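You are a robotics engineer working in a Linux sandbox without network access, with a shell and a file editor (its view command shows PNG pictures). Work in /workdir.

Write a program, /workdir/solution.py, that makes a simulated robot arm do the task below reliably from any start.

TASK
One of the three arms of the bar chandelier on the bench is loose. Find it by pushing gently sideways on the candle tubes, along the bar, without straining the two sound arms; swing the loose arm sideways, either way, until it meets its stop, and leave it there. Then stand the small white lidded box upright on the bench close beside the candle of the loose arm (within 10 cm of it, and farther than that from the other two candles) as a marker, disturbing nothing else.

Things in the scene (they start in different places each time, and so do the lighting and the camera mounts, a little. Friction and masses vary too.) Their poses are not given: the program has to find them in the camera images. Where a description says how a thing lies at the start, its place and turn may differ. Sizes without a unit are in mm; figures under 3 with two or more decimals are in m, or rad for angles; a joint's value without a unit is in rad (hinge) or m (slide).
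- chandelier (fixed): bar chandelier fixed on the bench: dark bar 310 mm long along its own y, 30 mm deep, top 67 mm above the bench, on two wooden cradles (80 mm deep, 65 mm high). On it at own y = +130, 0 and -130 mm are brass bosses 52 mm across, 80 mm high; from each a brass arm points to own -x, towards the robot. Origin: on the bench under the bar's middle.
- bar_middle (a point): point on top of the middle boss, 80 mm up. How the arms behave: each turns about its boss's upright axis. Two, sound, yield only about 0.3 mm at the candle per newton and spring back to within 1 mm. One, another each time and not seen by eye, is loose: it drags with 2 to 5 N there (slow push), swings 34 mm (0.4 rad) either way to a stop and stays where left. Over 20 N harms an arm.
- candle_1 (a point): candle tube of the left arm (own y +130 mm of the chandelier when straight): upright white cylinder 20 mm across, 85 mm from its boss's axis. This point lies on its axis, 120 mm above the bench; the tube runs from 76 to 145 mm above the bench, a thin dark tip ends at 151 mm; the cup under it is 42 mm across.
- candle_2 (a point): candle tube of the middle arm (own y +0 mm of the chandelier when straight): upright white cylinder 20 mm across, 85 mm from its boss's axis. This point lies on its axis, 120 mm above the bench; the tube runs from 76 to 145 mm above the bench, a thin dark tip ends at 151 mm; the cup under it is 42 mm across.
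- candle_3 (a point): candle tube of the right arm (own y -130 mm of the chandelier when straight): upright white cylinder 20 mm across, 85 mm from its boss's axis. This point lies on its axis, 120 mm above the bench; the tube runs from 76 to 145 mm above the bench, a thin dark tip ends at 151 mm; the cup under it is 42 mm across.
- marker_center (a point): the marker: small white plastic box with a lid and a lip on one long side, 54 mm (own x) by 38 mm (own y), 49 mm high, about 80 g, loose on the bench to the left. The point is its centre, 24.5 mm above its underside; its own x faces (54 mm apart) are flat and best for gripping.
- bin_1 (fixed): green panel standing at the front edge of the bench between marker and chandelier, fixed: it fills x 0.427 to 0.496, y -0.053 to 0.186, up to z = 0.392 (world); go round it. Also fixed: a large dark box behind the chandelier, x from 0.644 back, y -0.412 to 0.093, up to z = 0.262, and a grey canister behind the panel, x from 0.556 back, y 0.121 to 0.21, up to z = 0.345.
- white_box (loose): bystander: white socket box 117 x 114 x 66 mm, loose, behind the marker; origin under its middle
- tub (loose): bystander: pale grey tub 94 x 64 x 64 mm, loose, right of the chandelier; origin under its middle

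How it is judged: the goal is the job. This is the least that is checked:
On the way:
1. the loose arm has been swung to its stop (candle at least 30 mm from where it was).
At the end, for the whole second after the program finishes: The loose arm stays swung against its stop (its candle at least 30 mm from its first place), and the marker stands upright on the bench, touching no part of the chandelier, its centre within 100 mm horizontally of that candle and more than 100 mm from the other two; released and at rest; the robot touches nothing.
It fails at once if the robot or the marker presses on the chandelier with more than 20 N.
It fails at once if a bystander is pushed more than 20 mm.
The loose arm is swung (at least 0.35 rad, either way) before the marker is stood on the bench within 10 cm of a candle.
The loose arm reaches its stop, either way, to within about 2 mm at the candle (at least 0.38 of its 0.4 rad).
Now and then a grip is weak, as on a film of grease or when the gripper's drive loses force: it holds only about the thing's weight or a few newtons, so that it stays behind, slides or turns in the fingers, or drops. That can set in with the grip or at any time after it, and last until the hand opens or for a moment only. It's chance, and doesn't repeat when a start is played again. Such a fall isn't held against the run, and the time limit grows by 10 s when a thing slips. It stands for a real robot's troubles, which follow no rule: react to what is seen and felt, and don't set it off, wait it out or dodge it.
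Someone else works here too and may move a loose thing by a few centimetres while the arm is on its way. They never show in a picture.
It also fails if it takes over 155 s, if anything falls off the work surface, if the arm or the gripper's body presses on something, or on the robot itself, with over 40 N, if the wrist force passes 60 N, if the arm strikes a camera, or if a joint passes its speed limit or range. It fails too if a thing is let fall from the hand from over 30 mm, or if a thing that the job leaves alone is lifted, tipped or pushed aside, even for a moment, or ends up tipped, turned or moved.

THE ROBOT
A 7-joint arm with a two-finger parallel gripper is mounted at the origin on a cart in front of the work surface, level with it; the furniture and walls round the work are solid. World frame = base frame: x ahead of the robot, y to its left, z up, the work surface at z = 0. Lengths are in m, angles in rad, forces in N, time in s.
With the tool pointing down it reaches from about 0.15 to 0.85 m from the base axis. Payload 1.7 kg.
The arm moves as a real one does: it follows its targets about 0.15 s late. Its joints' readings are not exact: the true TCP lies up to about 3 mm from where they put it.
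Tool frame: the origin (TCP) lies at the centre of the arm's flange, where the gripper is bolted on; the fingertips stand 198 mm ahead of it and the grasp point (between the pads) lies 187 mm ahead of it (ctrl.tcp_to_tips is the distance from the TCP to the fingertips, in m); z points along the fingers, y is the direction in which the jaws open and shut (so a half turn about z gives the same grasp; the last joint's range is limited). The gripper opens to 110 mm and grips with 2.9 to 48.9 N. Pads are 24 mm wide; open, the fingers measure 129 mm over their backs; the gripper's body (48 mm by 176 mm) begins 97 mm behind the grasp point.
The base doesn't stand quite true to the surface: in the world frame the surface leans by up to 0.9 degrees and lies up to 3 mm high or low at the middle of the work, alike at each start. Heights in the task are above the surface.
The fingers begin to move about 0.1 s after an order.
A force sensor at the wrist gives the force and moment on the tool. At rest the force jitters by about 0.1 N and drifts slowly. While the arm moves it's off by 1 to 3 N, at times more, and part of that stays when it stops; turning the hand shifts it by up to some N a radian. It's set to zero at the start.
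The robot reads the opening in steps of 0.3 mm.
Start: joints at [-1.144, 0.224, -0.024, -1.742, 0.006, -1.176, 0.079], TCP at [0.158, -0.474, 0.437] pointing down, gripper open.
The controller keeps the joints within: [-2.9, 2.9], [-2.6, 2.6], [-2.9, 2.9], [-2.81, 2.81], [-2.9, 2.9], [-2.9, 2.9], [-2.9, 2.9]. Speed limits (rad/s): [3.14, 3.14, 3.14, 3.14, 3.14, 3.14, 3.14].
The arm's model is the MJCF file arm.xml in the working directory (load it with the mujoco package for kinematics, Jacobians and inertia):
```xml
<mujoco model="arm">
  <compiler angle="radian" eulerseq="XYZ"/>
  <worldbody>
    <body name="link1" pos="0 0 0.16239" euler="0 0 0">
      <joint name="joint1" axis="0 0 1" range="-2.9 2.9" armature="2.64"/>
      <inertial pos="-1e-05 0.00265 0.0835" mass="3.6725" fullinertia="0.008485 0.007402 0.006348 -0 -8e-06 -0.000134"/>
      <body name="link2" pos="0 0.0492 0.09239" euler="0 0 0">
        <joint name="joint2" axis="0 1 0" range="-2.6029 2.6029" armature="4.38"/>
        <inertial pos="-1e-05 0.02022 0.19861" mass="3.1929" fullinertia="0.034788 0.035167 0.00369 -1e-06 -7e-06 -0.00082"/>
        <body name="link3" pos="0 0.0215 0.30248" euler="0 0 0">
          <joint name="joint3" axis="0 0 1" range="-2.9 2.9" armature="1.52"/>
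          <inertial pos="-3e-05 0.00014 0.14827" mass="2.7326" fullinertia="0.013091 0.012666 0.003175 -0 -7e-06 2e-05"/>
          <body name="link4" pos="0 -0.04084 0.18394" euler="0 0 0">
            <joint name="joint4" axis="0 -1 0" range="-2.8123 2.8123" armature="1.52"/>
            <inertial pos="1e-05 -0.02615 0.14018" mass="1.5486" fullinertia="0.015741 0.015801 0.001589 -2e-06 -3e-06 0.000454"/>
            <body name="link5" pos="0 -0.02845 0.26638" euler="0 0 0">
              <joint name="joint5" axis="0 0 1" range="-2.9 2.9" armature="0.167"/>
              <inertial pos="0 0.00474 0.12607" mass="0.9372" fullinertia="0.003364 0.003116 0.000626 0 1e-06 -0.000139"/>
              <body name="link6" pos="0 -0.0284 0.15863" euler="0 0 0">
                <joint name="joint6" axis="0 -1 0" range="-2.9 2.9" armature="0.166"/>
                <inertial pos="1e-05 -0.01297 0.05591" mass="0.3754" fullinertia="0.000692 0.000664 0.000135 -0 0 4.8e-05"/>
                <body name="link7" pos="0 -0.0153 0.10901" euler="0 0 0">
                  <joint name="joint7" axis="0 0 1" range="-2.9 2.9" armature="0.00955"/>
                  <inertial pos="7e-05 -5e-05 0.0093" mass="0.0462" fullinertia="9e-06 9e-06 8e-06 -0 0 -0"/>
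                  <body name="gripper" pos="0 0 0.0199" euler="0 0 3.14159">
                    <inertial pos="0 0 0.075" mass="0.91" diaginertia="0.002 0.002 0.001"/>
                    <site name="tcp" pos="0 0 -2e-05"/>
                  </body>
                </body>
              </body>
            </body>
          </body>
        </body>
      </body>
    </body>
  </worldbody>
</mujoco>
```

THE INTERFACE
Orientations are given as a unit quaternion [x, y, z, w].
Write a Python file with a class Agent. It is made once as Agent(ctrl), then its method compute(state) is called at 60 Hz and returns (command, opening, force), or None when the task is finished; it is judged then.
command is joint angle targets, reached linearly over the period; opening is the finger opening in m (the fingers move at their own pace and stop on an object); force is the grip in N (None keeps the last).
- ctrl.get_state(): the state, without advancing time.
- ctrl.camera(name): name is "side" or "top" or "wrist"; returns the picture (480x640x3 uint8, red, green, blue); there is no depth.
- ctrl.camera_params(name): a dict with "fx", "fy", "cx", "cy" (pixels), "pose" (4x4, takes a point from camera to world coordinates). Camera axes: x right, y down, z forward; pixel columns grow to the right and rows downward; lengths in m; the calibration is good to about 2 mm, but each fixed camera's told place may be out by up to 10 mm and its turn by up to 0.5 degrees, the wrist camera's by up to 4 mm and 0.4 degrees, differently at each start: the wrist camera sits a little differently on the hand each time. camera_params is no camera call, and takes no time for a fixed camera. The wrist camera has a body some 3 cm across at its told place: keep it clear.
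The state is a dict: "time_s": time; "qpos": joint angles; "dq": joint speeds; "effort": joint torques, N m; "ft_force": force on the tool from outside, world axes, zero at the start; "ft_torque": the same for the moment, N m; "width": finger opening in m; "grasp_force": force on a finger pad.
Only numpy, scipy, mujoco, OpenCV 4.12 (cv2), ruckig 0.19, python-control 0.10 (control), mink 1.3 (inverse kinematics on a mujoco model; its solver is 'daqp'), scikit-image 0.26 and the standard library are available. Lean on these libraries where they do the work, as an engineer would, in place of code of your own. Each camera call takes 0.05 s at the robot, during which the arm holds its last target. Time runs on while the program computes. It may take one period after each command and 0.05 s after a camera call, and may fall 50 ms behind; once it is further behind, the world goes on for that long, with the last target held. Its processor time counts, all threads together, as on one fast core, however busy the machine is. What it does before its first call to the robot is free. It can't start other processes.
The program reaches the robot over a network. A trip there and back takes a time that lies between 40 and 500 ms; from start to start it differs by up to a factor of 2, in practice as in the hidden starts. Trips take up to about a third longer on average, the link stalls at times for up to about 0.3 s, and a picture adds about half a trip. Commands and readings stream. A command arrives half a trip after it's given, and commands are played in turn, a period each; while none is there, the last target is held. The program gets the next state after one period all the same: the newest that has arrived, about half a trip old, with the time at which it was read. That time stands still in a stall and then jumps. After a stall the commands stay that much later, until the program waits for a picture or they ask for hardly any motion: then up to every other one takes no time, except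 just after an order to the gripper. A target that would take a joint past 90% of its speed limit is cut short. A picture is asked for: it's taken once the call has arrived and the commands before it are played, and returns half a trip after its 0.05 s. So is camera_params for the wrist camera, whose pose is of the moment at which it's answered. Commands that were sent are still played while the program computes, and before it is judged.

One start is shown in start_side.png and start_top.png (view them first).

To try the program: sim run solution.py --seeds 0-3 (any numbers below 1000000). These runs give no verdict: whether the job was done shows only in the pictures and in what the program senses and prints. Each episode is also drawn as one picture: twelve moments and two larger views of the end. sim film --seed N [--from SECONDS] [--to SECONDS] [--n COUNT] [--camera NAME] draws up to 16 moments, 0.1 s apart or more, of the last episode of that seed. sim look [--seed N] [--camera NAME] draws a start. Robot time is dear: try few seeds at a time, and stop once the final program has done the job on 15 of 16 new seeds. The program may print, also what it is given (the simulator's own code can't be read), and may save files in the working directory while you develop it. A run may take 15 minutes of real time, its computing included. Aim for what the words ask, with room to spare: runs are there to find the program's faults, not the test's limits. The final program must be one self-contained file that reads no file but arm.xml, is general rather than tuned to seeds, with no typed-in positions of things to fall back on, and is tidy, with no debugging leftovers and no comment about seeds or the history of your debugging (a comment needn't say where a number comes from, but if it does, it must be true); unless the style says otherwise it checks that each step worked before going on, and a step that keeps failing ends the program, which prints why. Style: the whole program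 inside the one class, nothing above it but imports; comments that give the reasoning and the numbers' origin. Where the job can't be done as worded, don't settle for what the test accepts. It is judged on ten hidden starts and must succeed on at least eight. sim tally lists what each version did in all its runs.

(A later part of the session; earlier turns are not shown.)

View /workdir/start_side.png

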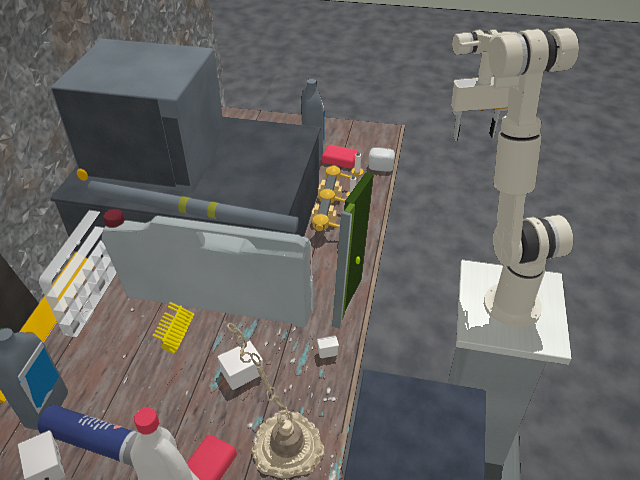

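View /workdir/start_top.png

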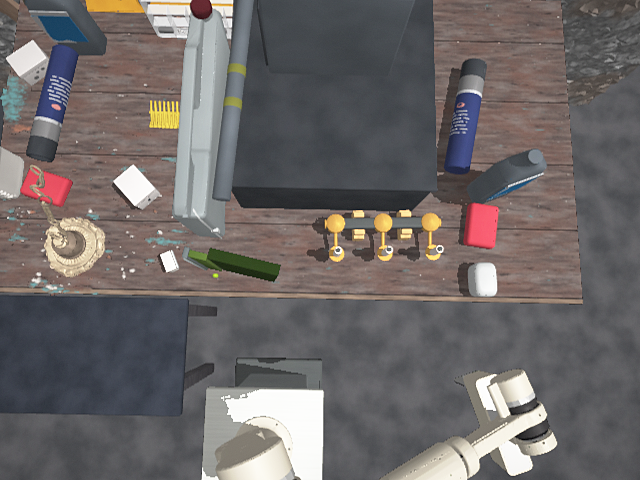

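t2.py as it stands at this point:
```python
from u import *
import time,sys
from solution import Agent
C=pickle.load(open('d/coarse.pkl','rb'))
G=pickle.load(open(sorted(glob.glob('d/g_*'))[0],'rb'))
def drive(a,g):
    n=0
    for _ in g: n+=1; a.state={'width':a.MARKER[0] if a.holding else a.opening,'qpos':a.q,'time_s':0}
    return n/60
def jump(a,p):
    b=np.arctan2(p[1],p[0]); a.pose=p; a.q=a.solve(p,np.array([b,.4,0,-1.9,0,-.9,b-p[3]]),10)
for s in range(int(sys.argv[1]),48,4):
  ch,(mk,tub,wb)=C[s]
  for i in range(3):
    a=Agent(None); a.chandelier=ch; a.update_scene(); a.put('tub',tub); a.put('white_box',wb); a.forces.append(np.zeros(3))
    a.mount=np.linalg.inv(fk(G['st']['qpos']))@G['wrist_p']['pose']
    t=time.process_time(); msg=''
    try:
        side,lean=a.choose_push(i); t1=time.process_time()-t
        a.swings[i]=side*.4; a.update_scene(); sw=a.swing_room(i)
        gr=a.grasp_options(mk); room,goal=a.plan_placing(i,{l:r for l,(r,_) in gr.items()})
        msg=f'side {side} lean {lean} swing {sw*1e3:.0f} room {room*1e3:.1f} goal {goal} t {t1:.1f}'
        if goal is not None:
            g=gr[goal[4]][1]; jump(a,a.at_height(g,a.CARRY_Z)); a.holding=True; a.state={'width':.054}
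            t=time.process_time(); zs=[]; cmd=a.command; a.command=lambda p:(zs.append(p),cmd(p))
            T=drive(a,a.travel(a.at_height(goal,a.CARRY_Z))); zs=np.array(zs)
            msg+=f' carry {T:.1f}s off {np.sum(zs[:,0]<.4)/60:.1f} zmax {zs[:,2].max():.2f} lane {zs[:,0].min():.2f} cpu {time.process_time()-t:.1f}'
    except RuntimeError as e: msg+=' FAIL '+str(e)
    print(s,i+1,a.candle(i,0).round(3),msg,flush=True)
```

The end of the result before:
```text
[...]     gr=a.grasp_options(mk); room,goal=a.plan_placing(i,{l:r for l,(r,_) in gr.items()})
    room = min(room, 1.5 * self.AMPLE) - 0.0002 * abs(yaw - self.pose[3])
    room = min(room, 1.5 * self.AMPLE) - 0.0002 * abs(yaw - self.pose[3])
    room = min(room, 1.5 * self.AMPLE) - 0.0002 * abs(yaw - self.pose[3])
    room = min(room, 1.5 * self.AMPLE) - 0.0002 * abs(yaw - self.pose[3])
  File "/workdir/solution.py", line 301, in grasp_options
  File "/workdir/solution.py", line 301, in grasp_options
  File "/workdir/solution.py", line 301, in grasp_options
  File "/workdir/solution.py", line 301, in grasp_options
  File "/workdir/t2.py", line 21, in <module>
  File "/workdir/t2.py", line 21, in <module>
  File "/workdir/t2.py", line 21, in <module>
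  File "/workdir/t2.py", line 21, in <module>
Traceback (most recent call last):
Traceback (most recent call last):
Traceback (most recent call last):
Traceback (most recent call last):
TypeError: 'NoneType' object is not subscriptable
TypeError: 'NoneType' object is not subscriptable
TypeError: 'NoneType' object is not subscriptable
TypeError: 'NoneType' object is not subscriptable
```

```bash
cd /workdir; sed -i 's/a.forces.append(np.zeros(3))/a.forces.append(np.zeros(3)); a.pose=np.array([.4,.3,.2,1.57,0])/' t2.py; export OMP_NUM_THREADS=1; for k in 0 1 2 3; do python t2.py $k > d/t2_$k.txt 2>&1 & done; wait; cat d/t2_*.txt | sort -n
```

```text
0 1 [ 0.488 -0.234] side -1 lean 0.0 swing 25 room 11.8 goal [ 0.4447 -0.2171  0.032  -0.3927 -0.2   ] t 1.1 carry 3.9s off 2.6 zmax 0.06 lane 0.30 cpu 0.1
0 2 [ 0.488 -0.364] side 1 lean 0.0 swing 25 room 11.8 goal [ 0.4347 -0.3759  0.032  -3.1416  0.2   ] t 0.7 carry 5.8s off 4.6 zmax 0.06 lane 0.27 cpu 0.1
0 3 [ 0.488 -0.494] side 1 lean 0.0 swing 25 room 11.8 goal [ 0.4447 -0.5159  0.032  -2.7489  0.2   ] t 1.1 carry 5.7s off 4.3 zmax 0.06 lane 0.27 cpu 0.1
1 1 [ 0.489 -0.205] side 1 lean 0.0 swing 25 room 11.6 goal [ 0.4379 -0.1573  0.032  -0.175  -0.4   ] t 1.2 carry 6.2s off 2.2 zmax 0.22 lane 0.33 cpu 0.4
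1 2 [ 0.466 -0.333] side 1 lean 0.0 swing 25 room 12.0 goal [ 0.4303 -0.3438  0.032   0.2177  0.    ] t 0.6 carry 4.4s off 3.1 zmax 0.06 lane 0.30 cpu 0.1
1 3 [ 0.443 -0.461] side 1 lean 0.0 swing 25 room 12.0 goal [ 0.4444 -0.4936  0.032  -1.7458  0.    ] t 0.8 carry 4.9s off 3.5 zmax 0.06 lane 0.30 cpu 0.1
2 1 [ 0.505 -0.219] side -1 lean 0.0 swing 25 room 12.0 goal [ 0.4406 -0.2325  0.032  -0.07    0.    ] t 1.1 carry 4.3s off 2.7 zmax 0.06 lane 0.30 cpu 0.1
2 2 [ 0.496 -0.349] side 1 lean 0.0 swing 25 room 12.0 goal [ 0.4377 -0.3463  0.032  -0.07    0.    ] t 0.7 carry 4.6s off 3.0 zmax 0.06 lane 0.30 cpu 0.1
2 3 [ 0.487 -0.478] side 1 lean 0.0 swing 25 room 12.0 goal [ 0.4329 -0.4864  0.032  -0.07    0.    ] t 1.0 carry 5.0s off 3.4 zmax 0.06 lane 0.30 cpu 0.1
3 1 [ 0.508 -0.233] side -1 lean 0.0 swing 25 room 12.0 goal [ 0.4426 -0.2396  0.032  -0.175   0.    ] t 1.2 carry 4.2s off 2.7 zmax 0.06 lane 0.30 cpu 0.1
3 2 [ 0.485 -0.361] side 1 lean 0.0 swing 25 room 12.0 goal [ 0.4376 -0.3543  0.032   0.2177  0.    ] t 0.8 carry 4.5s off 3.0 zmax 0.06 lane 0.30 cpu 0.1
3 3 [ 0.463 -0.489] side 1 lean 0.0 swing 25 room 12.0 goal [ 0.4442 -0.5179  0.032  -1.7458  0.    ] t 1.0 carry 5.2s off 3.7 zmax 0.06 lane 0.30 cpu 0.1
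4 1 [ 0.464 -0.218] side 1 lean 0.0 swing 25 room 11.8 goal [ 0.4486 -0.1235  0.032   2.1112 -0.2   ] t 1.0 carry 5.3s off 2.9 zmax 0.13 lane 0.27 cpu 0.4
4 2 [ 0.433 -0.344] side -1 lean 0.0 swing 25 room 10.4 goal [ 0.4289 -0.3259  0.032  -1.4231  0.    ] t 0.6 carry 4.3s off 3.2 zmax 0.06 lane 0.30 cpu 0.1
4 3 [ 0.401 -0.47 ] side -1 lean 0.0 swing 25 room 11.8 goal [ 0.4531 -0.5588  0.032  -1.8158  0.2   ] t 0.6 carry 8.1s off 4.2 zmax 0.22 lane 0.27 cpu 0.4
5 1 [ 0.458 -0.126] side 1 lean 0.0 swing 25 room 11.8 goal [ 0.438  -0.1465  0.032  -1.7885  0.2   ] t 1.3 carry 4.3s off 2.9 zmax 0.06 lane 0.30 cpu 0.1
5 2 [ 0.481 -0.254] side 1 lean 0.0 swing 25 room 12.0 goal [ 0.445  -0.2722  0.032   0.9604  0.    ] t 0.7 carry 4.7s off 3.2 zmax 0.06 lane 0.30 cpu 0.1
5 3 [ 0.503 -0.382] side 1 lean 0.0 swing 25 room 12.0 goal [ 0.4395 -0.3848  0.032   0.175   0.    ] t 1.2 carry 5.0s off 3.5 zmax 0.06 lane 0.30 cpu 0.2
6 1 [ 0.51  -0.215] side -1 lean 0.0 swing 25 room 12.0 goal [ 0.4451 -0.2263  0.032  -0.4977  0.    ] t 1.1 carry 4.2s off 2.7 zmax 0.06 lane 0.30 cpu 0.1
6 2 [ 0.496 -0.344] side 1 lean 0.0 swing 25 room 12.0 goal [ 0.4382 -0.34    0.032  -0.105   0.    ] t 0.8 carry 4.5s off 3.0 zmax 0.06 lane 0.30 cpu 0.1
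6 3 [ 0.483 -0.474] side 1 lean 0.0 swing 25 room 12.0 goal [ 0.4418 -0.4963  0.032   0.2877  0.    ] t 1.1 carry 5.0s off 3.5 zmax 0.06 lane 0.30 cpu 0.1
7 1 [ 0.456 -0.083] side 1 lean 0.2 swing 4 room 11.6 goal [ 0.4406 -0.0979  0.032  -2.0685  0.4   ] t 1.6 carry 9.3s off 4.0 zmax 0.30 lane 0.27 cpu 0.4
7 2 [ 0.442 -0.212] side -1 lean 0.0 swing 25 room 11.9 goal [ 0.4354 -0.1941  0.032  -1.2831  0.    ] t 0.5 carry 4.4s off 3.1 zmax 0.06 lane 0.30 cpu 0.1
7 3 [ 0.428 -0.341] side -1 lean 0.0 swing 25 room 12.0 goal [ 0.4441 -0.4464  0.032  -1.6758  0.    ] t 0.7 carry 4.8s off 3.4 zmax 0.06 lane 0.30 cpu 0.1
8 1 [ 0.468 -0.091] side 1 lean 0.2 swing 12 room 11.6 goal [ 0.4293 -0.1206  0.032  -2.9666  0.4   ] t 1.4 carry 10.1s off 4.7 zmax 0.30 lane 0.27 cpu 0.5
8 2 [ 0.491 -0.219] side 1 lean 0.0 swing 25 room 12.0 goal [ 0.4453 -0.2396  0.032   0.5677  0.    ] t 0.7 carry 4.5s off 3.0 zmax 0.06 lane 0.30 cpu 0.1
8 3 [ 0.513 -0.347] side 1 lean 0.0 swing 25 room 12.0 goal [ 0.4497 -0.3505  0.032   0.175   0.    ] t 1.2 carry 4.8s off 3.3 zmax 0.06 lane 0.30 cpu 0.1
9 1 [ 0.504 -0.191] side -1 lean 0.0 swing 25 room 12.0 goal [ 0.4418 -0.2111  0.032  -0.3577  0.    ] t 1.1 carry 4.5s off 2.9 zmax 0.06 lane 0.30 cpu 0.1
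9 2 [ 0.509 -0.321] side 1 lean 0.0 swing 25 room 12.0 goal [ 0.4455 -0.3148  0.032   0.035   0.    ] t 0.8 carry 4.9s off 3.2 zmax 0.06 lane 0.30 cpu 0.1
9 3 [ 0.514 -0.451] side 1 lean 0.0 swing 25 room 12.0 goal [ 0.45   -0.4447  0.032   0.035   0.    ] t 1.1 carry 5.3s off 3.6 zmax 0.06 lane 0.30 cpu 0.1
10 1 [ 0.523 -0.152] side 1 lean 0.0 swing 25 room 11.6 goal [ 0.4558 -0.1165  0.032  -2.7839  0.4   ] t 1.2 carry 4.1s off 2.3 zmax 0.06 lane 0.33 cpu 0.1
10 2 [ 0.518 -0.282] side 1 lean 0.0 swing 25 room 12.0 goal [ 0.4554 -0.2716  0.032  -0.035   0.    ] t 0.8 carry 4.9s off 3.1 zmax 0.06 lane 0.30 cpu 0.1
10 3 [ 0.514 -0.412] side 1 lean 0.0 swing 25 room 12.0 goal [ 0.4508 -0.4015  0.032  -0.035   0.    ] t 1.1 carry 5.2s off 3.5 zmax 0.06 lane 0.30 cpu 0.1
11 1 [ 0.451 -0.155] side 1 lean 0.0 swing 25 room 11.8 goal [ 0.4369 -0.1709  0.032  -2.0335  0.2   ] t 1.5 carry 5.2s off 4.0 zmax 0.06 lane 0.27 cpu 0.1
11 2 [ 0.442 -0.285] side -1 lean 0.0 swing 25 room 11.9 goal [ 0.4352 -0.2672  0.032  -1.2481  0.    ] t 0.5 carry 4.3s off 3.1 zmax 0.06 lane 0.30 cpu 0.1
11 3 [ 0.433 -0.414] side 1 lean 0.0 swing 25 room 12.0 goal [ 0.4419 -0.4569  0.032  -1.6408  0.    ] t 0.8 carry 4.6s off 3.4 zmax 0.06 lane 0.30 cpu 0.1
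12 1 [ 0.498 -0.123] side 1 lean 0.0 swing 25 room 11.6 goal [ 0.4442 -0.1331  0.032  -2.7839  0.4   ] t 1.3 carry 4.4s off 2.6 zmax 0.06 lane 0.30 cpu 0.1
12 2 [ 0.493 -0.253] side 1 lean 0.0 swing 25 room 12.0 goal [ 0.435  -0.2528  0.032  -0.035   0.    ] t 0.7 carry 4.7s off 3.0 zmax 0.06 lane 0.30 cpu 0.1
12 3 [ 0.489 -0.383] side 1 lean 0.0 swing 25 room 12.0 goal [ 0.4447 -0.4033  0.032   0.3577  0.    ] t 1.1 carry 5.2s off 3.4 zmax 0.06 lane 0.30 cpu 0.1
13 1 [ 0.44  -0.118] side 1 lean 0.0 swing 25 room 10.3 goal [ 0.4317 -0.1349  0.032  -1.9635  0.2   ] t 1.7 carry 5.2s off 4.1 zmax 0.06 lane 0.27 cpu 0.1
13 2 [ 0.44  -0.248] side 1 lean 0.0 swing 25 room 10.5 goal [ 0.4317 -0.2649  0.032   1.1781  0.    ] t 0.5 carry 4.3s off 3.1 zmax 0.06 lane 0.30 cpu 0.1
13 3 [ 0.44  -0.378] side 1 lean 0.0 swing 25 room 12.0 goal [ 0.4417 -0.4149  0.032  -1.5708  0.    ] t 0.7 carry 4.8s off 3.5 zmax 0.06 lane 0.30 cpu 0.1
14 1 [ 0.45  -0.233] side -1 lean 0.0 swing 25 room 12.0 goal [ 0.4449 -0.2001  0.032  -1.6758  0.    ] t 0.9 carry 4.2s off 3.2 zmax 0.06 lane 0.30 cpu 0.1
14 2 [ 0.436 -0.362] side -1 lean 0.0 swing 25 room 10.0 goal [ 0.4346 -0.3449  0.032  -1.2831  0.    ] t 0.5 carry 4.4s off 3.5 zmax 0.06 lane 0.30 cpu 0.1
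14 3 [ 0.423 -0.491] side 1 lean 0.0 swing 25 room 12.0 goal [ 0.4402 -0.5303  0.032   1.0731  0.    ] t 0.7 carry 6.2s off 4.0 zmax 0.13 lane 0.30 cpu 0.2
15 1 [ 0.464 -0.174] side 1 lean 0.0 swing 25 room 11.8 goal [ 0.5447 -0.099   0.032  -2.1385  0.2   ] t 1.5 FAIL no clear route to [ 0.545 -0.099  0.06  -2.138  0.2  ]
15 2 [ 0.441 -0.302] side -1 lean 0.0 swing 25 room 11.9 goal [ 0.4358 -0.2841  0.032  -1.3531  0.    ] t 0.5 carry 4.6s off 3.3 zmax 0.06 lane 0.30 cpu 0.1
15 3 [ 0.418 -0.43 ] side -1 lean 0.0 swing 25 room 11.8 goal [ 0.482  -0.5106  0.032  -1.7458  0.2   ] t 0.6 carry 8.2s off 3.9 zmax 0.22 lane 0.27 cpu 0.3
16 1 [ 0.463 -0.116] side 1 lean 0.0 swing 25 room 11.8 goal [ 0.4369 -0.1362  0.032  -1.8585  0.2   ] t 1.4 carry 5.0s off 3.6 zmax 0.06 lane 0.27 cpu 0.1
16 2 [ 0.477 -0.246] side 1 lean 0.0 swing 25 room 12.0 goal [ 0.4451 -0.2611  0.032   0.8904  0.    ] t 0.6 carry 4.5s off 3.0 zmax 0.06 lane 0.30 cpu 0.1
16 3 [ 0.491 -0.375] side 1 lean 0.0 swing 25 room 12.0 goal [ 0.4443 -0.3969  0.032   0.4977  0.    ] t 1.1 carry 4.8s off 3.4 zmax 0.06 lane 0.30 cpu 0.1
17 1 [ 0.479 -0.089] side 1 lean 0.2 swing 13 room 11.8 goal [ 0.4407 -0.1195  0.032  -1.3608  0.2   ] t 0.9 carry 6.2s off 3.4 zmax 0.13 lane 0.27 cpu 0.3
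17 2 [ 0.506 -0.216] side 1 lean 0.0 swing 25 room 12.0 goal [ 0.442  -0.2214  0.032   0.21    0.    ] t 0.8 carry 4.6s off 3.0 zmax 0.06 lane 0.30 cpu 0.1
17 3 [ 0.533 -0.343] side 1 lean 0.0 swing 25 room 12.0 goal [ 0.4691 -0.3486  0.032   0.21    0.    ] t 1.0 carry 5.2s off 3.3 zmax 0.06 lane 0.30 cpu 0.1
18 1 [ 0.471 -0.214] side 1 lean 0.0 swing 25 room 11.8 goal [ 0.4508 -0.1153  0.032   1.9285 -0.2   ] t 0.9 carry 5.2s off 2.5 zmax 0.13 lane 0.30 cpu 0.4
18 2 [ 0.466 -0.344] side 1 lean 0.0 swing 25 room 12.0 goal [ 0.4374 -0.355   0.032   0.7504  0.    ] t 0.6 carry 4.6s off 3.2 zmax 0.06 lane 0.30 cpu 0.1
18 3 [ 0.462 -0.474] side 1 lean 0.0 swing 25 room 12.0 goal [ 0.442  -0.5102  0.032  -1.6058  0.    ] t 0.9 carry 5.0s off 3.6 zmax 0.06 lane 0.30 cpu 0.1
19 1 [ 0.498 -0.21 ] side 1 lean 0.0 swing 25 room 4.9 goal [ 0.4364 -0.195   0.032  -3.2466  0.4   ] t 1.2 carry 10.0s off 4.6 zmax 0.30 lane 0.27 cpu 0.4
19 2 [ 0.485 -0.339] side 1 lean 0.0 swing 25 room 4.9 goal [ 0.4455 -0.3468  0.032  -2.4612  0.4   ] t 0.7 carry 9.5s off 4.0 zmax 0.30 lane 0.27 cpu 0.5
19 3 [ 0.471 -0.468] side 1 lean 0.0 swing 25 room 4.9 goal [ 0.4447 -0.4976  0.032  -1.6758  0.4   ] t 1.0 carry 9.1s off 3.7 zmax 0.30 lane 0.27 cpu 0.5
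20 1 [ 0.49  -0.172] side 1 lean 0.0 swing 25 room 11.8 goal [ 0.4467 -0.1839  0.032  -2.3562  0.2   ] t 1.2 carry 5.9s off 4.3 zmax 0.06 lane 0.27 cpu 0.1
20 2 [ 0.49  -0.302] side 1 lean 0.0 swing 25 room 12.0 goal [ 0.4467 -0.3139  0.032   0.7854  0.    ] t 0.8 carry 4.6s off 3.0 zmax 0.06 lane 0.30 cpu 0.1
20 3 [ 0.49  -0.432] side 1 lean 0.0 swing 25 room 12.0 goal [ 0.4467 -0.4539  0.032   0.3927  0.    ] t 1.1 carry 5.0s off 3.4 zmax 0.06 lane 0.30 cpu 0.1
21 1 [ 0.46  -0.061]  FAIL no room to push candle 1
21 2 [ 0.451 -0.191] side 1 lean 0.0 swing 25 room 12.0 goal [ 0.4364 -0.2069  0.032   1.1081  0.    ] t 0.6 carry 4.3s off 2.9 zmax 0.06 lane 0.30 cpu 0.1
21 3 [ 0.442 -0.321] side 1 lean 0.0 swing 25 room 12.0 goal [ 0.4455 -0.3629  0.032  -1.6408  0.    ] t 0.8 carry 5.0s off 3.5 zmax 0.06 lane 0.30 cpu 0.1
22 1 [ 0.482 -0.06 ] side 1 lean 0.35 swing 5 room 11.6 goal [ 0.4337 -0.0819  0.032  -1.5708  0.4   ] t 1.2 carry 9.2s off 3.8 zmax 0.30 lane 0.27 cpu 0.5
22 2 [ 0.482 -0.19 ] side 1 lean 0.0 swing 25 room 12.0 goal [ 0.4437 -0.2019  0.032   0.7854  0.    ] t 0.7 carry 4.3s off 2.8 zmax 0.06 lane 0.30 cpu 0.1
22 3 [ 0.482 -0.32 ] side 1 lean 0.0 swing 25 room 12.0 goal [ 0.4437 -0.3469  0.032   0.3927  0.    ] t 1.1 carry 4.7s off 3.2 zmax 0.06 lane 0.30 cpu 0.1
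23 1 [ 0.437 -0.065]  FAIL no room to push candle 1
23 2 [ 0.464 -0.192] side 1 lean 0.0 swing 25 room 12.0 goal [ 0.4396 -0.2148  0.032   0.9954  0.    ] t 0.6 carry 4.3s off 2.9 zmax 0.06 lane 0.30 cpu 0.1
23 3 [ 0.491 -0.32 ] side 1 lean 0.0 swing 25 room 12.0 goal [ 0.4471 -0.3461  0.032   0.6027  0.    ] t 1.1 carry 4.8s off 3.3 zmax 0.06 lane 0.30 cpu 0.2
24 1 [ 0.48  -0.206] side 1 lean 0.0 swing 25 room 11.8 goal [ 0.4473 -0.1153  0.032   2.1812 -0.2   ] t 1.1 carry 6.2s off 3.6 zmax 0.13 lane 0.33 cpu 0.4
24 2 [ 0.458 -0.334] side 1 lean 0.0 swing 25 room 12.0 goal [ 0.4368 -0.347   0.032   1.0031  0.    ] t 0.6 carry 4.4s off 3.0 zmax 0.06 lane 0.30 cpu 0.1
24 3 [ 0.435 -0.462] side 1 lean 0.0 swing 25 room 12.0 goal [ 0.4403 -0.4999  0.032  -1.7458  0.    ] t 0.9 carry 4.9s off 3.5 zmax 0.06 lane 0.30 cpu 0.1
25 1 [ 0.478 -0.214] side 1 lean 0.0 swing 25 room 11.8 goal [ 0.4497 -0.1159  0.032   1.9635 -0.2   ] t 1.1 carry 4.9s off 2.6 zmax 0.13 lane 0.30 cpu 0.4
25 2 [ 0.478 -0.344] side 1 lean 0.0 swing 25 room 12.0 goal [ 0.4297 -0.3609  0.032   0.      0.    ] t 0.8 carry 4.3s off 3.3 zmax 0.06 lane 0.30 cpu 0.1
25 3 [ 0.478 -0.474] side 1 lean 0.0 swing 25 room 12.0 goal [ 0.4497 -0.4959  0.032   1.1781  0.    ] t 1.1 carry 4.8s off 3.7 zmax 0.06 lane 0.30 cpu 0.1
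26 1 [ 0.394 -0.1  ] side 1 lean 0.2 swing 25 room 0.6 goal [ 0.4857 -0.0219  0.032  -0.3927  0.4   ] t 0.8 FAIL no clear route to [ 0.486 -0.022  0.06  -0.393  0.4  ]
26 2 [ 0.394 -0.23 ] side 1 lean 0.0 swing 25 room 0.0 goal None t 0.5
26 3 [ 0.394 -0.36 ] side -1 lean 0.0 swing 25 room 12.0 goal [ 0.4507 -0.4481  0.032  -1.1781  0.    ] t 0.6 carry 7.1s off 3.3 zmax 0.22 lane 0.30 cpu 0.3
27 1 [ 0.512 -0.126] side 1 lean 0.0 swing 25 room 11.6 goal [ 0.4428 -0.0958  0.032  -2.7139  0.4   ] t 1.3 carry 9.8s off 4.3 zmax 0.30 lane 0.27 cpu 0.4
27 2 [ 0.517 -0.256] side 1 lean 0.0 swing 25 room 12.0 goal [ 0.4532 -0.2505  0.032   0.035   0.    ] t 0.7 carry 4.3s off 2.8 zmax 0.06 lane 0.30 cpu 0.1
27 3 [ 0.521 -0.386] side 1 lean 0.0 swing 25 room 12.0 goal [ 0.4578 -0.3804  0.032   0.035   0.    ] t 1.1 carry 4.7s off 3.2 zmax 0.06 lane 0.30 cpu 0.1
28 1 [ 0.506 -0.119] side 1 lean 0.0 swing 25 room 11.6 goal [ 0.4479 -0.1253  0.032  -2.6789  0.4   ] t 1.2 carry 9.8s off 4.5 zmax 0.30 lane 0.27 cpu 0.4
28 2 [ 0.515 -0.249] side 1 lean 0.0 swing 25 room 12.0 goal [ 0.4513 -0.2454  0.032   0.07    0.    ] t 0.8 carry 4.1s off 2.9 zmax 0.06 lane 0.30 cpu 0.1
28 3 [ 0.524 -0.379] side 1 lean 0.0 swing 25 room 12.0 goal [ 0.4604 -0.375   0.032   0.07    0.    ] t 1.1 carry 4.6s off 3.2 zmax 0.06 lane 0.30 cpu 0.1
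29 1 [ 0.464 -0.246] side -1 lean 0.0 swing 25 room 12.0 goal [ 0.4415 -0.2136  0.032  -1.5631  0.    ] t 1.0 carry 4.6s off 3.5 zmax 0.06 lane 0.30 cpu 0.1
29 2 [ 0.415 -0.367] side -1 lean 0.0 swing 25 room 8.3 goal [ 0.4297 -0.3491  0.032  -1.9558  0.    ] t 0.5 carry 4.8s off 3.7 zmax 0.06 lane 0.30 cpu 0.1
29 3 [ 0.366 -0.487] side -1 lean 0.0 swing 25 room 9.9 goal [ 0.4277 -0.5803  0.032  -1.5631  0.    ] t 0.4 carry 7.2s off 3.5 zmax 0.22 lane 0.30 cpu 0.3
30 1 [ 0.458 -0.202] side -1 lean 0.0 swing 25 room 11.6 goal [ 0.4497 -0.1651  0.032   1.9635 -0.2   ] t 0.9 carry 4.3s off 2.8 zmax 0.06 lane 0.30 cpu 0.1
30 2 [ 0.458 -0.332] side 1 lean 0.0 swing 25 room 12.0 goal [ 0.4397 -0.3489  0.032   1.1781  0.    ] t 0.6 carry 4.7s off 3.3 zmax 0.06 lane 0.30 cpu 0.1
30 3 [ 0.458 -0.462] side 1 lean 0.0 swing 25 room 12.0 goal [ 0.4447 -0.4989  0.032  -1.5708  0.    ] t 1.0 carry 5.2s off 3.7 zmax 0.06 lane 0.30 cpu 0.1
31 1 [ 0.449 -0.176] side 1 lean 0.0 swing 25 room 11.6 goal [ 0.438  -0.1944  0.032  -1.8585  0.4   ] t 1.2 carry 9.8s off 4.3 zmax 0.30 lane 0.27 cpu 0.4
31 2 [ 0.463 -0.306] side 1 lean 0.0 swing 25 room 11.6 goal [ 0.4517 -0.3237  0.032  -1.8585  0.4   ] t 0.6 carry 9.9s off 4.3 zmax 0.30 lane 0.27 cpu 0.4
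31 3 [ 0.477 -0.435] side 1 lean 0.0 swing 25 room 11.6 goal [ 0.4464 -0.465   0.032  -1.8585  0.4   ] t 1.0 carry 9.9s off 4.3 zmax 0.30 lane 0.27 cpu 0.4
32 1 [ 0.472 -0.184] side 1 lean 0.0 swing 25 room 11.8 goal [ 0.5124 -0.0877  0.032  -1.8935  0.2   ] t 1.1 carry 5.8s off 2.6 zmax 0.13 lane 0.30 cpu 0.2
32 2 [ 0.481 -0.314] side 1 lean 0.0 swing 25 room 12.0 goal [ 0.4441 -0.3281  0.032   0.8554  0.    ] t 0.7 carry 4.8s off 3.2 zmax 0.06 lane 0.30 cpu 0.1
32 3 [ 0.491 -0.443] side 1 lean 0.0 swing 25 room 12.0 goal [ 0.4435 -0.4634  0.032   0.4627  0.    ] t 1.1 carry 5.2s off 3.6 zmax 0.06 lane 0.30 cpu 0.1
33 1 [ 0.396 -0.107] side 1 lean 0.0 swing 25 room 4.3 goal [ 0.4859 -0.0275  0.032  -0.4277  0.4   ] t 0.9 FAIL no clear route to [ 0.486 -0.027  0.06  -0.428  0.4  ]
33 2 [ 0.392 -0.237] side 1 lean 0.0 swing 25 room 0.0 goal None t 0.5
33 3 [ 0.387 -0.367] side -1 lean 0.0 swing 25 room 12.0 goal [ 0.446  -0.4525  0.032  -1.2131  0.    ] t 0.5 carry 7.2s off 3.6 zmax 0.22 lane 0.30 cpu 0.3
34 1 [ 0.512 -0.142] side 1 lean 0.0 swing 25 room 11.8 goal [ 0.4537 -0.1439  0.032  -2.3562  0.2   ] t 1.2 carry 5.7s off 4.0 zmax 0.06 lane 0.27 cpu 0.4
34 2 [ 0.512 -0.272] side 1 lean 0.0 swing 25 room 12.0 goal [ 0.4487 -0.2639  0.032   0.      0.    ] t 0.7 carry 4.7s off 2.9 zmax 0.06 lane 0.30 cpu 0.1
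34 3 [ 0.512 -0.402] side 1 lean 0.0 swing 25 room 12.0 goal [ 0.4487 -0.3939  0.032   0.      0.    ] t 1.1 carry 5.0s off 3.3 zmax 0.06 lane 0.30 cpu 0.1
35 1 [ 0.443 -0.117] side 1 lean 0.0 swing 25 room 11.5 goal [ 0.5008 -0.0269  0.032  -0.6804  0.4   ] t 1.5 FAIL no clear route to [ 0.501 -0.027  0.06  -0.68   0.4  ]
35 2 [ 0.457 -0.246] side 1 lean 0.0 swing 25 room 12.0 goal [ 0.4354 -0.2651  0.032   1.2831  0.    ] t 0.6 carry 4.5s off 3.1 zmax 0.06 lane 0.30 cpu 0.1
35 3 [ 0.47  -0.375] side 1 lean 0.0 swing 25 room 12.0 goal [ 0.4456 -0.4098  0.032  -1.4658  0.    ] t 0.9 carry 5.0s off 3.5 zmax 0.06 lane 0.30 cpu 0.1
36 1 [ 0.466 -0.24 ] side -1 lean 0.0 swing 25 room 12.0 goal [ 0.4436 -0.2073  0.032  -1.6058  0.    ] t 1.0 carry 4.9s off 3.5 zmax 0.06 lane 0.30 cpu 0.1
36 2 [ 0.461 -0.37 ] side 1 lean 0.0 swing 25 room 12.0 goal [ 0.4373 -0.386   0.032   0.7504  0.    ] t 0.7 carry 4.8s off 3.4 zmax 0.06 lane 0.30 cpu 0.1
36 3 [ 0.457 -0.5  ] side 1 lean 0.0 swing 25 room 11.1 goal [ 0.4869 -0.5428  0.032  -2.7839  0.4   ] t 0.9 carry 6.8s off 3.9 zmax 0.13 lane 0.30 cpu 0.3
37 1 [ 0.488 -0.191] side -1 lean 0.0 swing 25 room 11.8 goal [ 0.4494 -0.1708  0.032   2.3912 -0.2   ] t 1.2 FAIL no clear route to [ 0.449 -0.171  0.06   2.391 -0.2  ]
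37 2 [ 0.493 -0.321] side 1 lean 0.0 swing 25 room 12.0 goal [ 0.4348 -0.3252  0.032   0.035   0.    ] t 0.8 carry 4.4s off 3.0 zmax 0.06 lane 0.30 cpu 0.1
37 3 [ 0.498 -0.451] side 1 lean 0.0 swing 25 room 12.0 goal [ 0.434  -0.4453  0.032   0.035   0.    ] t 1.1 carry 4.8s off 3.4 zmax 0.06 lane 0.30 cpu 0.1
38 1 [ 0.445 -0.209] side -1 lean 0.0 swing 25 room 11.8 goal [ 0.4591 -0.1694  0.032   1.3958 -0.2   ] t 0.9 carry 3.7s off 2.6 zmax 0.06 lane 0.30 cpu 0.1
38 2 [ 0.423 -0.337] side -1 lean 0.0 swing 25 room 10.0 goal [ 0.4321 -0.322   0.032  -1.7458  0.    ] t 0.5 carry 4.5s off 3.5 zmax 0.06 lane 0.30 cpu 0.1
38 3 [ 0.4   -0.466] side 1 lean 0.0 swing 25 room 11.8 goal [ 0.4328 -0.5189  0.032  -2.5312  0.2   ] t 0.6 carry 5.4s off 4.5 zmax 0.06 lane 0.27 cpu 0.1
39 1 [ 0.521 -0.136] side -1 lean 0.2 swing 25 room 11.8 goal [ 0.4642 -0.1236  0.032  -0.9604  0.2   ] t 1.1 carry 5.6s off 2.6 zmax 0.13 lane 0.30 cpu 0.3
39 2 [ 0.499 -0.264] side 1 lean 0.0 swing 25 room 12.0 goal [ 0.4377 -0.2446  0.032  -0.175   0.    ] t 0.7 carry 4.6s off 3.0 zmax 0.06 lane 0.30 cpu 0.1
39 3 [ 0.476 -0.392] side 1 lean 0.0 swing 25 room 12.0 goal [ 0.4475 -0.419   0.032  -1.7458  0.    ] t 1.1 carry 5.2s off 3.6 zmax 0.06 lane 0.30 cpu 0.1
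40 1 [ 0.494 -0.18 ] side -1 lean 0.0 swing 25 room 12.0 goal [ 0.4357 -0.1981  0.032   0.      0.    ] t 1.1 carry 4.5s off 2.9 zmax 0.06 lane 0.30 cpu 0.1
40 2 [ 0.494 -0.31 ] side 1 lean 0.0 swing 25 room 12.0 goal [ 0.4357 -0.3119  0.032   0.      0.    ] t 0.8 carry 4.9s off 3.2 zmax 0.06 lane 0.30 cpu 0.1
40 3 [ 0.494 -0.44 ] side 1 lean 0.0 swing 25 room 12.0 goal [ 0.4357 -0.4419  0.032   0.      0.    ] t 1.1 carry 5.2s off 3.5 zmax 0.06 lane 0.30 cpu 0.2
41 1 [ 0.483 -0.145] side 1 lean 0.0 swing 25 room 11.8 goal [ 0.445  -0.1587  0.032  -2.3212  0.2   ] t 1.1 carry 5.3s off 4.0 zmax 0.06 lane 0.27 cpu 0.1
41 2 [ 0.487 -0.275] side 1 lean 0.0 swing 25 room 12.0 goal [ 0.4346 -0.2892  0.032   0.035   0.    ] t 0.7 carry 4.4s off 3.0 zmax 0.06 lane 0.30 cpu 0.1
41 3 [ 0.492 -0.405] side 1 lean 0.0 swing 25 room 12.0 goal [ 0.4443 -0.4239  0.032   0.4277  0.    ] t 1.0 carry 4.8s off 3.4 zmax 0.06 lane 0.30 cpu 0.1
42 1 [ 0.479 -0.215] side 1 lean 0.0 swing 25 room 8.0 goal [ 0.536  -0.131   0.032   0.6104  0.    ] t 1.0 FAIL no clear route to [ 0.536 -0.131  0.06   0.61   0.   ]
42 2 [ 0.456 -0.343] side 1 lean 0.0 swing 25 room 8.0 goal [ 0.44   -0.3577  0.032   1.0031  0.    ] t 0.6 FAIL no clear route to [ 0.44  -0.358  0.06   1.003  0.   ]
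42 3 [ 0.433 -0.471] side 1 lean 0.0 swing 25 room 8.0 goal [ 0.4362 -0.4942  0.032  -1.7458  0.    ] t 0.8 FAIL no clear route to [ 0.436 -0.494  0.06  -1.746  0.   ]
43 1 [ 0.502 -0.154] side -1 lean 0.0 swing 25 room 11.6 goal [ 0.4371 -0.1681  0.032  -3.2116  0.4   ] t 1.2 carry 10.6s off 5.0 zmax 0.30 lane 0.27 cpu 0.5
43 2 [ 0.492 -0.284] side 1 lean 0.0 swing 25 room 12.0 goal [ 0.4349 -0.272   0.032  -0.07    0.    ] t 0.8 carry 4.4s off 2.9 zmax 0.06 lane 0.30 cpu 0.1
43 3 [ 0.483 -0.414] side 1 lean 0.0 swing 25 room 12.0 goal [ 0.4433 -0.438   0.032   0.3227  0.    ] t 1.2 carry 4.9s off 3.3 zmax 0.06 lane 0.30 cpu 0.1
44 1 [ 0.505 -0.137] side 1 lean 0.0 swing 25 room 11.6 goal [ 0.4438 -0.1206  0.032  -2.8889  0.4   ] t 1.3 carry 10.2s off 4.7 zmax 0.30 lane 0.27 cpu 0.5
44 2 [ 0.487 -0.266] side 1 lean 0.0 swing 25 room 12.0 goal [ 0.4385 -0.2663  0.032   0.2527  0.    ] t 0.9 carry 4.2s off 2.6 zmax 0.06 lane 0.30 cpu 0.1
44 3 [ 0.469 -0.395] side 1 lean 0.0 swing 25 room 12.0 goal [ 0.4458 -0.4289  0.032  -1.7108  0.    ] t 1.1 carry 5.1s off 3.5 zmax 0.06 lane 0.30 cpu 0.1
45 1 [ 0.487 -0.153] side -1 lean 0.0 swing 25 room 11.8 goal [ 0.4493 -0.1295  0.032   2.3212 -0.2   ] t 1.0 carry 5.5s off 2.7 zmax 0.13 lane 0.30 cpu 0.2
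45 2 [ 0.482 -0.283] side 1 lean 0.0 swing 25 room 12.0 goal [ 0.4386 -0.293   0.032   0.3577  0.    ] t 0.8 carry 4.7s off 3.2 zmax 0.06 lane 0.30 cpu 0.1
45 3 [ 0.478 -0.413] side 1 lean 0.0 swing 25 room 12.0 goal [ 0.4483 -0.4434  0.032  -1.6058  0.    ] t 1.1 carry 5.2s off 3.6 zmax 0.06 lane 0.30 cpu 0.1
46 1 [ 0.49  -0.221] side -1 lean 0.0 swing 25 room 12.0 goal [ 0.4457 -0.2059  0.032  -0.3577  0.    ] t 1.2 carry 4.4s off 2.7 zmax 0.06 lane 0.30 cpu 0.1
46 2 [ 0.494 -0.351] side 1 lean 0.0 swing 25 room 12.0 goal [ 0.4359 -0.3552  0.032   0.035   0.    ] t 0.9 carry 4.7s off 3.1 zmax 0.06 lane 0.30 cpu 0.1
46 3 [ 0.499 -0.481] side 1 lean 0.0 swing 25 room 12.0 goal [ 0.4351 -0.4753  0.032   0.035   0.    ] t 1.1 carry 5.1s off 3.5 zmax 0.06 lane 0.30 cpu 0.1
47 1 [ 0.509 -0.262] side 1 lean 0.0 swing 25 room 12.0 goal [ 0.4419 -0.2261  0.032  -0.035   0.    ] t 1.2 carry 3.7s off 2.7 zmax 0.06 lane 0.30 cpu 0.1
47 2 [ 0.504 -0.391] side 1 lean 0.0 swing 25 room 12.0 goal [ 0.4415 -0.3811  0.032  -0.035   0.    ] t 0.8 carry 4.2s off 3.1 zmax 0.06 lane 0.30 cpu 0.1
47 3 [ 0.5   -0.521] side 1 lean 0.0 swing 25 room 12.0 goal [ 0.437  -0.5111  0.032  -0.035   0.    ] t 1.2 carry 4.5s off 3.5 zmax 0.06 lane 0.30 cpu 0.1
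```

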